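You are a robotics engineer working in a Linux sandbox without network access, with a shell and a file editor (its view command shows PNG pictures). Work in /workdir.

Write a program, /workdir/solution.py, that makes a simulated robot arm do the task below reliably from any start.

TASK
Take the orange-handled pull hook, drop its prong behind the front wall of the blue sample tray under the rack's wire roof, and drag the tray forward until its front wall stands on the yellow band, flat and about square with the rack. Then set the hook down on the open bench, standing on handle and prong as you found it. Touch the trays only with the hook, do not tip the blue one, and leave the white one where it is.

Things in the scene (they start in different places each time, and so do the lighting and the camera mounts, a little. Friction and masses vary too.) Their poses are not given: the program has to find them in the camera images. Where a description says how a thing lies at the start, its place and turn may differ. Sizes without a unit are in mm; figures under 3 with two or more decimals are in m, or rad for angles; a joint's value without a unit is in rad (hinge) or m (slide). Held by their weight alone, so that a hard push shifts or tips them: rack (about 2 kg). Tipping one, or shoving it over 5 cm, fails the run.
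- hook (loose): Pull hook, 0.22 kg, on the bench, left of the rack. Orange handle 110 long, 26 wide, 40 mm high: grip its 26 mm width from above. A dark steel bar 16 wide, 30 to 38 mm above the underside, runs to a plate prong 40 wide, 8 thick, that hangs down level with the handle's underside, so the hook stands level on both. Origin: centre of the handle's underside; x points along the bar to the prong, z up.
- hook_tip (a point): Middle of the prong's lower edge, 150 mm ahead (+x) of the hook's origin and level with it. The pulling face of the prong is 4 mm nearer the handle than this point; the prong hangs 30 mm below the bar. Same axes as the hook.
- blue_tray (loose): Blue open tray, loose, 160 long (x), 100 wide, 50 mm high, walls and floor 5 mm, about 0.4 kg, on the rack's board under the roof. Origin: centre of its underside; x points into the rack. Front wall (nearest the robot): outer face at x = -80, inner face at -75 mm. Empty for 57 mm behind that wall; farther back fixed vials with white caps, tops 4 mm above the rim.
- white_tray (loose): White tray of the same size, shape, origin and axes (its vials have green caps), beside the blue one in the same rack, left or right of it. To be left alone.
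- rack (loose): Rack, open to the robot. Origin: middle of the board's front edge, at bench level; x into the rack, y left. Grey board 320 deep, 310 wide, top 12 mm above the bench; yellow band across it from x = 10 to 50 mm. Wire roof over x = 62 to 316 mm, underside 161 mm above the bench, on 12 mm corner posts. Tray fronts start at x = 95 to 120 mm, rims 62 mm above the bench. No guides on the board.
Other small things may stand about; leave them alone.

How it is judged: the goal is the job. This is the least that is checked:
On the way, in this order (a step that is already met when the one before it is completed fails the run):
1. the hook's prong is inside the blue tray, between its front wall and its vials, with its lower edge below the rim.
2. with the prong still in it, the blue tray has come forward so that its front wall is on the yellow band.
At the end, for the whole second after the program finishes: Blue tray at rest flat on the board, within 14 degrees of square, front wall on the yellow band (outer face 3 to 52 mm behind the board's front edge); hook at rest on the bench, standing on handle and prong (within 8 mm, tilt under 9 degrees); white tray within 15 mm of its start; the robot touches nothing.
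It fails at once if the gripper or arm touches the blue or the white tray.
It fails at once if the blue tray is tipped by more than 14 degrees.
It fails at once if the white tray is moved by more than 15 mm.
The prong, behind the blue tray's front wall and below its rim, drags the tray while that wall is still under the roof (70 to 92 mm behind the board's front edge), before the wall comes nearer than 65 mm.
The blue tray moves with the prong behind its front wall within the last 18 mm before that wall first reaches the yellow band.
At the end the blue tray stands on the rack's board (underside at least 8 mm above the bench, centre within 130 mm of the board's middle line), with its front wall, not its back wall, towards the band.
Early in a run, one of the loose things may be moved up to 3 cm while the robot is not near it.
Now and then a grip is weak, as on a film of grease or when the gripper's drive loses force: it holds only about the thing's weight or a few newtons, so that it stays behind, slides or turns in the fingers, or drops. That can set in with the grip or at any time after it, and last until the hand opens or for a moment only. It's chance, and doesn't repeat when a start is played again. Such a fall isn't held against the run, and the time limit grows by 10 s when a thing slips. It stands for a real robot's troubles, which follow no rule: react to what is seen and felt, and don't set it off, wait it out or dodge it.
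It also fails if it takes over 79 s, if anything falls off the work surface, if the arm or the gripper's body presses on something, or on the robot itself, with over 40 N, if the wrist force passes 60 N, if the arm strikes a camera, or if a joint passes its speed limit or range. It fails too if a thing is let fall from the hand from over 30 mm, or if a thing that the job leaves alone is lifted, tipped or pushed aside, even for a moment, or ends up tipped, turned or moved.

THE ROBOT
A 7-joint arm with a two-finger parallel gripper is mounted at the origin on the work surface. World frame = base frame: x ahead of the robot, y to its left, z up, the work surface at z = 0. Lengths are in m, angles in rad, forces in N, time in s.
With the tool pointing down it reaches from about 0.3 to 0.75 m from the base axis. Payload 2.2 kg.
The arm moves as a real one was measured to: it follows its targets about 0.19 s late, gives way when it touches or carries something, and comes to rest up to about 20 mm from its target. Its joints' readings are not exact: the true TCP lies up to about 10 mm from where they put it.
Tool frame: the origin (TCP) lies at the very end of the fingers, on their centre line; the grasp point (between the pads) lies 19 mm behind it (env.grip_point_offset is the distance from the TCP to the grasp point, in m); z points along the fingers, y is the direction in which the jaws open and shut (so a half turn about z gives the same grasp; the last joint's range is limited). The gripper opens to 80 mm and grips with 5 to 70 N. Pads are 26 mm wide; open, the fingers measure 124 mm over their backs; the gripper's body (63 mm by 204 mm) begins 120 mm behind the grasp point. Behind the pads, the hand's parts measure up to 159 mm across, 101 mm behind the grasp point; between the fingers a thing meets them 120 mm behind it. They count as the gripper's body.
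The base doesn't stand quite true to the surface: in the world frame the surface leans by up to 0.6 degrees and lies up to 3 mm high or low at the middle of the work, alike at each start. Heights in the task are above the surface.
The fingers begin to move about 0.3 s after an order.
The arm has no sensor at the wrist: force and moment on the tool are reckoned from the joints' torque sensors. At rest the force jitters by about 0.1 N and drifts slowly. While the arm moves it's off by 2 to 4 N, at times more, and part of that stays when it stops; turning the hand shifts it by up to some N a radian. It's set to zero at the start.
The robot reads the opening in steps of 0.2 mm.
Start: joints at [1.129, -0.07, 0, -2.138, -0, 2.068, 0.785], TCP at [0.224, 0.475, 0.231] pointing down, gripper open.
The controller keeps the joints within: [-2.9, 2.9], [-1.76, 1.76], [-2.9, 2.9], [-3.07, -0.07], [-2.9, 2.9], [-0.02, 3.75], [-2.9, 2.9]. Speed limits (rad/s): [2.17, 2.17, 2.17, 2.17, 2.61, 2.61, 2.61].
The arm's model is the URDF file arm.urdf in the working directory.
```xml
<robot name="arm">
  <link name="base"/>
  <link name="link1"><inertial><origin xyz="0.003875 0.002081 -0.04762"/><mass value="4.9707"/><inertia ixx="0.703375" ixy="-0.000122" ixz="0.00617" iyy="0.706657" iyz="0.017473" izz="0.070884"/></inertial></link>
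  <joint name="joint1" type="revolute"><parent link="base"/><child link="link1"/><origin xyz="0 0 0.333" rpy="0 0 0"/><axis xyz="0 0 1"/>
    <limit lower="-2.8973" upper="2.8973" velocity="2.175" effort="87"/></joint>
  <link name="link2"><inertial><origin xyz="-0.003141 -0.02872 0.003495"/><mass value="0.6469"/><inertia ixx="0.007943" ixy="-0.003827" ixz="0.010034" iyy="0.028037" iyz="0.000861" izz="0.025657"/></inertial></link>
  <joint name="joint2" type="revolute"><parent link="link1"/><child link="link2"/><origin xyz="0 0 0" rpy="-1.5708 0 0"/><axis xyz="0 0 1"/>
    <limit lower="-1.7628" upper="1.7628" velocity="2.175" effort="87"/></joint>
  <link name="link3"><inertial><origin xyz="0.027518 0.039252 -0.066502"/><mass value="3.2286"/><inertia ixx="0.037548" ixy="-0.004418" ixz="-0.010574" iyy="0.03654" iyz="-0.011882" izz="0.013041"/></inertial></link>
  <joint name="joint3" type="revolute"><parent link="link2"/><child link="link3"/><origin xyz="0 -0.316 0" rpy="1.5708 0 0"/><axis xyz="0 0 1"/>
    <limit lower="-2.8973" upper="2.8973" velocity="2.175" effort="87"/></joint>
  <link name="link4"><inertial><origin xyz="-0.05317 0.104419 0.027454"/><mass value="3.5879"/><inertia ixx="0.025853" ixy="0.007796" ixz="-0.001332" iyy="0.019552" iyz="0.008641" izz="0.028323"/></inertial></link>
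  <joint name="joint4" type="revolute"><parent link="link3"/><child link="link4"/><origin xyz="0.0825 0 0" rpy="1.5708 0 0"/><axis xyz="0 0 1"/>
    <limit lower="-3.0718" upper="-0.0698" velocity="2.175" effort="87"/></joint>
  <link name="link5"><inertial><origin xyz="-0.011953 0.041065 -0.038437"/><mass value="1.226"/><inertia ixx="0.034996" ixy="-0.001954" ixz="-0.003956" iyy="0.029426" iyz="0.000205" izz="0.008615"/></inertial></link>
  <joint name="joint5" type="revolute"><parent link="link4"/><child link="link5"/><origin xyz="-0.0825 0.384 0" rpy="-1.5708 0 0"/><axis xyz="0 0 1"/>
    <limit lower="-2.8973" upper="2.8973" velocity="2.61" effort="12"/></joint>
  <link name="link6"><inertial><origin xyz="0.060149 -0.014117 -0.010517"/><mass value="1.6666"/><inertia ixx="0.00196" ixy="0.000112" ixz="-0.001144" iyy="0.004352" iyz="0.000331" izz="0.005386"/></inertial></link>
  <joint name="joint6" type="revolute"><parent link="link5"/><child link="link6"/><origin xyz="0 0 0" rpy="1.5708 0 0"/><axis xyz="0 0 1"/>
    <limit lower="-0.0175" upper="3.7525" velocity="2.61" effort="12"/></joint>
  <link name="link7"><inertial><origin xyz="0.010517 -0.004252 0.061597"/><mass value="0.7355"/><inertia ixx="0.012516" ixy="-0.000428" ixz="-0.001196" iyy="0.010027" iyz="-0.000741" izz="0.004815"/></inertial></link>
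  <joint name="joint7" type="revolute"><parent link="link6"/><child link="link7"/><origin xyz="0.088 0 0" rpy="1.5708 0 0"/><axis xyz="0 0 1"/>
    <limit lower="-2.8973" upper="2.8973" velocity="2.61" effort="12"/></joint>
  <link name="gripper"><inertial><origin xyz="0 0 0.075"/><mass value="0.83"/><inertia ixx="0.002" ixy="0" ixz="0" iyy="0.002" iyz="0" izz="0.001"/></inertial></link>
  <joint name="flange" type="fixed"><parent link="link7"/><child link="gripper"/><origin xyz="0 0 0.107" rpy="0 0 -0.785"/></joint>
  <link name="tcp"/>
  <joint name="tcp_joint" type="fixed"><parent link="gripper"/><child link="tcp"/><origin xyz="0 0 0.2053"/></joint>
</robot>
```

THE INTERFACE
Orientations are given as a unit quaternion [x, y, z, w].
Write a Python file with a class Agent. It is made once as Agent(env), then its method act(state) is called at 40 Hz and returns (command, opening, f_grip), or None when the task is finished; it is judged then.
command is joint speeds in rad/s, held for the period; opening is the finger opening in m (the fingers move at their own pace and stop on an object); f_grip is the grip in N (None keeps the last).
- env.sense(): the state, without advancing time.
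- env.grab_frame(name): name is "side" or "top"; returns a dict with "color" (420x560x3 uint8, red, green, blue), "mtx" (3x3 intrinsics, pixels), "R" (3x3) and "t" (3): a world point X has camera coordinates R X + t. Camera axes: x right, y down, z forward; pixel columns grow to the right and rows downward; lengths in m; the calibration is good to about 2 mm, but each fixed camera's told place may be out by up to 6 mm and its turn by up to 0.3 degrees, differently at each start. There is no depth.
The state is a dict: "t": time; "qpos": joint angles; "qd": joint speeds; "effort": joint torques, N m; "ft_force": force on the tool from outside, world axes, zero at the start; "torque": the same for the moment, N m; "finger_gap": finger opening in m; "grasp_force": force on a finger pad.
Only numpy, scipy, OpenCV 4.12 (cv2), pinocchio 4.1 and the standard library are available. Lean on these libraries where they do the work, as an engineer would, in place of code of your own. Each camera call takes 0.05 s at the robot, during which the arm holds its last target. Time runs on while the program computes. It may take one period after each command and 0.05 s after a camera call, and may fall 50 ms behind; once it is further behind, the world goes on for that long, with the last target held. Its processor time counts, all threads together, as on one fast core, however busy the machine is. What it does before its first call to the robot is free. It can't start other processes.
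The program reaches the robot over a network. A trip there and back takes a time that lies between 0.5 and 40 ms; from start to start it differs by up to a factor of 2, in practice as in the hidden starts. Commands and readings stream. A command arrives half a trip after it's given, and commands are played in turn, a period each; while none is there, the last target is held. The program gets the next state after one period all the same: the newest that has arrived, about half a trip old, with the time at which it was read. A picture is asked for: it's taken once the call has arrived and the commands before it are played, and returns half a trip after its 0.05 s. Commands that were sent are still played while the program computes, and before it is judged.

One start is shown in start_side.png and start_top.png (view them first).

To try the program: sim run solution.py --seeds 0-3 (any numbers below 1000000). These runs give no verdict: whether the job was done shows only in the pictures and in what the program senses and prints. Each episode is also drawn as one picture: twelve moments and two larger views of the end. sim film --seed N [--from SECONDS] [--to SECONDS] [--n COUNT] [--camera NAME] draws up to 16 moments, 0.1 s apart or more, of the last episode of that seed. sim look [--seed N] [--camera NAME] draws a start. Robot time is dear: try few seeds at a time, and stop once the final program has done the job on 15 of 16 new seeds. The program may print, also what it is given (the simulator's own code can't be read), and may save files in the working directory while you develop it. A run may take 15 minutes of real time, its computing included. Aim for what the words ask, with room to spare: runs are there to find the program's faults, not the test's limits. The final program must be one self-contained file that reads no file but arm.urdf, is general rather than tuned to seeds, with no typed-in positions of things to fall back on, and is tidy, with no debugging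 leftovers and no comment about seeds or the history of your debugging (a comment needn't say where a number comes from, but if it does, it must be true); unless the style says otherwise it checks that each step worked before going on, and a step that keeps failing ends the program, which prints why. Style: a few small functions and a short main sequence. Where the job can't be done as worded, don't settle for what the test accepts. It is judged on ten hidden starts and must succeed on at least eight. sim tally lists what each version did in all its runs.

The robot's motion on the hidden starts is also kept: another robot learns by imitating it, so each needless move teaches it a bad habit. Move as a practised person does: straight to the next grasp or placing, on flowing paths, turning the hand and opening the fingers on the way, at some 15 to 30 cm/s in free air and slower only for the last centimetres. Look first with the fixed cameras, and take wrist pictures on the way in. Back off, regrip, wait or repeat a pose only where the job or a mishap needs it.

View /workdir/start_side.png

View /workdir/start_top.png

```bash
cd /workdir; ls -la; sim --help; nproc; python3 -c "import matplotlib" 
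```

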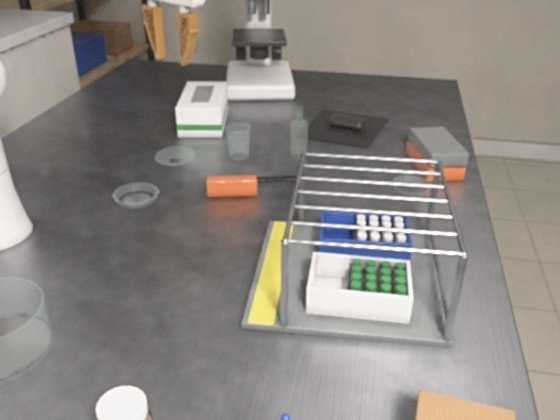

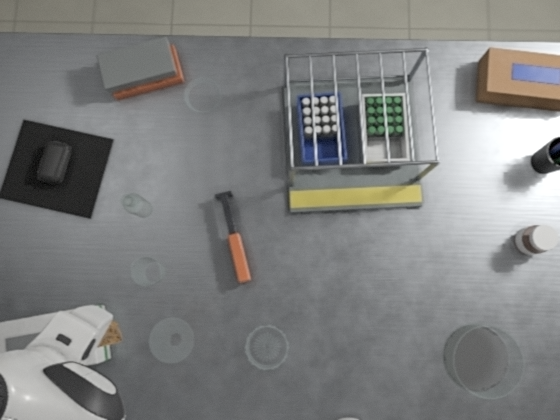

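```text
total 580
drwxr-xr-x  3 agent agent   4096 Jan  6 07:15 .
drwxr-xr-x 23 root  root    4096 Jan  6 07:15 ..
-rw-r--r--  1 agent agent   3568 Jan  1  1970 arm.urdf
drwxr-xr-x  2 agent agent   4096 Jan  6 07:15 pics
-rw-r--r--  1 agent agent 295837 Jan  1  1970 start_side.png
-rw-r--r--  1 agent agent 275851 Jan  1  1970 start_top.png
usage: sim [-h] {run,look,film,tally} ...

positional arguments:
  {run,look,film,tally}

options:
  -h, --help            show this help message and exit
4
Traceback (most recent call last):
  File "<string>", line 1, in <module>
    import matplotlib
ModuleNotFoundError: No module named 'matplotlib'
```

```bash
cd /workdir; sim run --help; sim look --help; sim film --help; for s in 1 2 3; do sim look --seed $s; done; ls pics; cat arm.urdf | head -5; sim tally
```

```text
usage: sim run [-h] [--seeds SEEDS] [--film] program

positional arguments:
  program

options:
  -h, --help     show this help message and exit
  --seeds SEEDS
  --film
usage: sim look [-h] [--seed SEED] [--camera CAMERA]

options:
  -h, --help       show this help message and exit
  --seed SEED
  --camera CAMERA
usage: sim film [-h] [--seed SEED] [--from START] [--to STOP] [--n N]
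                [--camera CAMERA]

options:
  -h, --help       show this help message and exit
  --seed SEED
  --from START
  --to STOP
  --n N
  --camera CAMERA
picture: /workdir/pics/look_1.png
picture: /workdir/pics/look_2.png
picture: /workdir/pics/look_3.png
look_1.png
look_2.png
look_3.png
<robot name="arm">
  <link name="base"/>
  <link name="link1"><inertial><origin xyz="0.003875 0.002081 -0.04762"/><mass value="4.9707"/><inertia ixx="0.703375" ixy="-0.000122" ixz="0.00617" iyy="0.706657" iyz="0.017473" izz="0.070884"/></inertial></link>
  <joint name="joint1" type="revolute"><parent link="base"/><child link="link1"/><origin xyz="0 0 0.333" rpy="0 0 0"/><axis xyz="0 0 1"/>
    <limit lower="-2.8973" upper="2.8973" velocity="2.175" effort="87"/></joint>
no runs yet
```

View /workdir/pics/look_1.png

View /workdir/pics/look_2.png

View /workdir/pics/look_3.png

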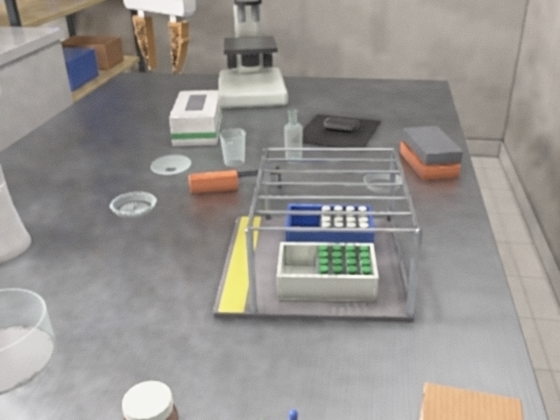

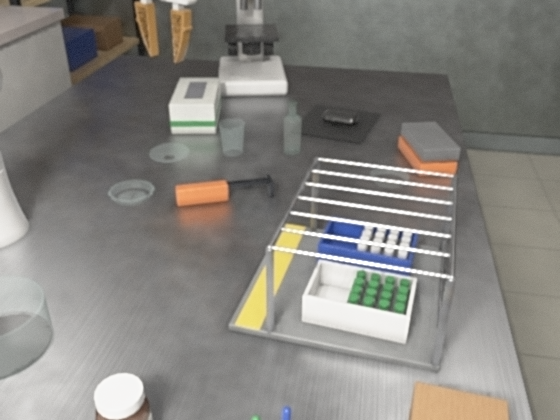

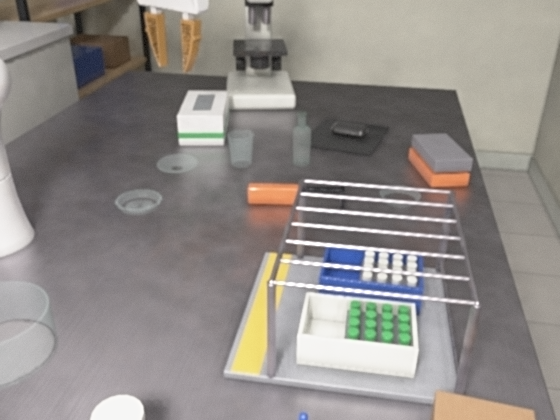

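```bash
cd /workdir; mkdir -p data; cat > grab.py <<'E'
import pickle,glob,numpy as np
class Agent:
    def __init__(s,env):
        s.env=env
    def act(s,st):
        n=len(glob.glob('data/f*.pkl'))
        f={c:s.env.grab_frame(c) for c in('side','top')}
        f['st']=st
        pickle.dump(f,open('data/f%02d.pkl'%n,'wb'))
        if n==0: print(st,[(k,v) for c in('side','top') for k,v in f[c].items() if k!='color'],[a for a in dir(s.env) if a[0]!='_'],s.env.grip_point_offset)
        return None
E
time sim run grab.py --seeds 0-11; ls data pics
```

```text
seed 0: ran (1.45 s)
  peaks (forces smoothed over 0.04 s; joint_speed as a share of its limit): {'wrist_N': 0.04, 'joint_speed': 0.0}
  printed:
    {'t': 0.0, 'qpos': array([ 1.12897396e+00, -6.48810488e-02,  4.98208065e-05, -2.13832921e+00,
           -1.81356391e-07,  2.06766971e+00,  7.85049135e-01]), 'qd': array([-8.78083644e-04,  1.85633786e-05, -8.26820482e-04,  1.68965676e-04,
            3.27397105e-04,  1.70648492e-03,  9.35693656e-05]), 'effort': array([ -0.13536303, -28.46415374,  -0.19664531,  23.27157263,
             0.5667787 ,   2.56343901,   0.0797417 ]), 'ft_force': array([0., 0., 0.]), 'torque': array([-0.00296131, -0.00191549, -0.00445429]), 'grasp_force': 0.0, 'finger_gap': 0.080522} [('mtx', array([[568.94777122,   0.        , 280.29383879],
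           [  0.        , 568.94777122, 207.1323585 ],
           [  0.        ,   0.        ,   1.        ]])), ('R', array([[ 9.82996302e-01,  1.83624940e-01,  3.89316040e-04],
           [ 8.71112410e-02, -4.64462639e-01, -8.81297957e-01],
           [-1.61647462e-01,  8.66346546e-01, -4.72560853e-01]])), ('t', array([-0.56959712,  0.05579558,  1.12377015])), ('mtx', array([[502.74711022,   0.        , 280.05057069],
           [  0.        , 502.74711022, 209.47644741],
           [  0.        ,   0.        ,   1.        ]])), ('R', array([[-0.02615388, -0.99964731,  0.00460798],
           [-0.98070379,  0.02476434, -0.19392473],
           [ 0.19374222, -0.00959095, -0.98100559]])), ('t', array([0.15491228, 0.54488113, 1.0775539 ]))] ['Unreachable', 'grab_frame', 'grip_point_offset', 'sense'] 0.0189
seed 1: ran (1.48 s)
  peaks (forces smoothed over 0.04 s; joint_speed as a share of its limit): {'wrist_N': 0.04, 'joint_speed': 0.0}
  printed:
    {'t': 0.0, 'qpos': array([ 1.12900550e+00, -6.48521464e-02,  5.83914737e-06, -2.13836060e+00,
            8.72756193e-06,  2.06775313e+00,  7.84986799e-01]), 'qd': array([-0.00073951,  0.0003705 ,  0.00098119,  0.00098878,  0.00044635,
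            0.00098716,  0.00036507]), 'effort': array([ -0.13399457, -28.45397109,  -0.19175014,  23.28369394,
             0.57584928,   2.56734987,   0.07958226]), 'ft_force': array([0., 0., 0.]), 'torque': array([ 0.00439554, -0.01005678,  0.0029754 ]), 'grasp_force': 0.0, 'finger_gap': 0.080522} [('mtx', array([[568.94777122,   0.        , 280.29383879],
           [  0.        , 568.94777122, 207.1323585 ],
           [  0.        ,   0.        ,   1.        ]])), ('R', array([[ 0.98539052,  0.16702318, -0.03329852],
           [ 0.05253174, -0.48405916, -0.87345701],
           [-0.16200601,  0.85894702, -0.48576132]])), ('t', array([-0.5670944 ,  0.08083599,  1.12014393])), ('mtx', array([[502.74711022,   0.        , 280.05057069],
           [  0.        , 502.74711022, 209.47644741],
           [  0.        ,   0.        ,   1.        ]])), ('R', array([[-0.04113597, -0.99915265, -0.0013473 ],
           [-0.97879233,  0.04056848, -0.20079786],
           [ 0.20068237, -0.00694129, -0.97963177]])), ('t', array([0.17636513, 0.53595146, 1.09833813]))] ['Unreachable', 'grab_frame', 'grip_point_offset', 'sense'] 0.0189
seed 2: ran (1.45 s)
  peaks (forces smoothed over 0.04 s; joint_speed as a share of its limit): {'wrist_N': 0.04, 'joint_speed': 0.0}
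  printed:
    {'t': 0.0, 'qpos': array([ 1.12904795e+00, -6.48510669e-02,  2.61227051e-05, -2.13833215e+00,
           -2.55843355e-05,  2.06777843e+00,  7.85007817e-01]), 'qd': array([ 6.60310804e-04,  7.48601839e-04,  5.25921730e-04, -5.21903823e-04,
            3.29367726e-04,  5.03625215e-04,  7.21322076e-05]), 'effort': array([ -0.13554673, -28.46331761,  -0.20696892,  23.27146156,
             0.56956835,   2.56413009,   0.06872754]), 'ft_force': array([0., 0., 0.]), 'torque': array([ 0.001107  ,  0.00577529, -0.00314544]), 'grasp_force': 0.0, 'finger_gap': 0.080522} [('mtx', array([[568.94777122,   0.        , 280.29383879],
           [  0.        , 568.94777122, 207.1323585 ],
           [  0.        ,   0.        ,   1.        ]])), ('R', array([[ 0.98466957,  0.17440232,  0.00310949],
           [ 0.09142975, -0.50086381, -0.86068348],
           [-0.14854776,  0.84777313, -0.50913091]])), ('t', array([-0.58004324,  0.05165186,  1.12306758])), ('mtx', array([[502.74711022,   0.        , 280.05057069],
           [  0.        , 502.74711022, 209.47644741],
           [  0.        ,   0.        ,   1.        ]])), ('R', array([[-0.11106058, -0.99376485,  0.0098474 ],
           [-0.97422383,  0.10690835, -0.19864172],
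           [ 0.19635039, -0.03165484, -0.9800227 ]])), ('t', array([0.2016231 , 0.53181131, 1.1090059 ]))] ['Unreachable', 'grab_frame', 'grip_point_offset', 'sense'] 0.0189
seed 3: ran (1.47 s)
  peaks (forces smoothed over 0.04 s; joint_speed as a share of its limit): {'wrist_N': 0.04, 'joint_speed': 0.0}
  printed:
    {'t': 0.0, 'qpos': array([ 1.12901736e+00, -6.48567415e-02, -5.37662825e-06, -2.13833573e+00,
            5.11735104e-05,  2.06773651e+00,  7.85017761e-01]), 'qd': array([ 1.65648527e-04,  9.35632619e-04, -2.29003411e-04, -3.01260153e-04,
           -1.29751879e-04, -3.08764720e-04, -5.14491537e-05]), 'effort': array([ -0.12520868, -28.45896926,  -0.20165267,  23.26216222,
             0.56930362,   2.57004036,   0.08170743]), 'ft_force': array([0., 0., 0.]), 'torque': array([-0.00292542, -0.00406686, -0.00621894]), 'grasp_force': 0.0, 'finger_gap': 0.080522} [('mtx', array([[568.94777122,   0.        , 280.29383879],
           [  0.        , 568.94777122, 207.1323585 ],
           [  0.        ,   0.        ,   1.        ]])), ('R', array([[ 9.83509532e-01,  1.80855844e-01, -4.05939341e-04],
           [ 8.62023310e-02, -4.70746460e-01, -8.78047224e-01],
           [-1.58991066e-01,  8.63532822e-01, -4.78573826e-01]])), ('t', array([-0.55605188,  0.06288465,  1.0994095 ])), ('mtx', array([[502.74711022,   0.        , 280.05057069],
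           [  0.        , 502.74711022, 209.47644741],
           [  0.        ,   0.        ,   1.        ]])), ('R', array([[ 2.30530508e-02, -9.99734218e-01,  2.25420130e-04],
           [-9.85641125e-01, -2.27658012e-02, -1.67311957e-01],
           [ 1.67272621e-01,  3.63486771e-03, -9.85903980e-01]])), ('t', array([0.15453295, 0.53464468, 1.11549815]))] ['Unreachable', 'grab_frame', 'grip_point_offset', 'sense'] 0.0189
seed 4: ran (1.47 s)
  peaks (forces smoothed over 0.04 s; joint_speed as a share of its limit): {'wrist_N': 0.04, 'joint_speed': 0.0}
seed 5: ran (1.45 s)
  peaks (forces smoothed over 0.04 s; joint_speed as a share of its limit): {'wrist_N': 0.04, 'joint_speed': 0.0}
seed 6: ran (1.45 s)
  peaks (forces smoothed over 0.04 s; joint_speed as a share of its limit): {'wrist_N': 0.04, 'joint_speed': 0.0}
seed 7: ran (1.46 s)
  peaks (forces smoothed over 0.04 s; joint_speed as a share of its limit): {'wrist_N': 0.04, 'joint_speed': 0.0}
seed 8: ran (1.48 s)
  peaks (forces smoothed over 0.04 s; joint_speed as a share of its limit): {'wrist_N': 0.04, 'joint_speed': 0.0}
seed 9: ran (1.46 s)
  peaks (forces smoothed over 0.04 s; joint_speed as a share of its limit): {'wrist_N': 0.04, 'joint_speed': 0.0}
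seed 10: ran (1.47 s)
  peaks (forces smoothed over 0.04 s; joint_speed as a share of its limit): {'wrist_N': 0.04, 'joint_speed': 0.0}
seed 11: ran (1.45 s)
  peaks (forces smoothed over 0.04 s; joint_speed as a share of its limit): {'wrist_N': 0.04, 'joint_speed': 0.0}
12 run
data:
f00.pkl
f01.pkl
f02.pkl

pics:
look_1.png
look_2.png
look_3.png

real	0m13.919s
user	0m0.040s
sys	0m0.012s
```

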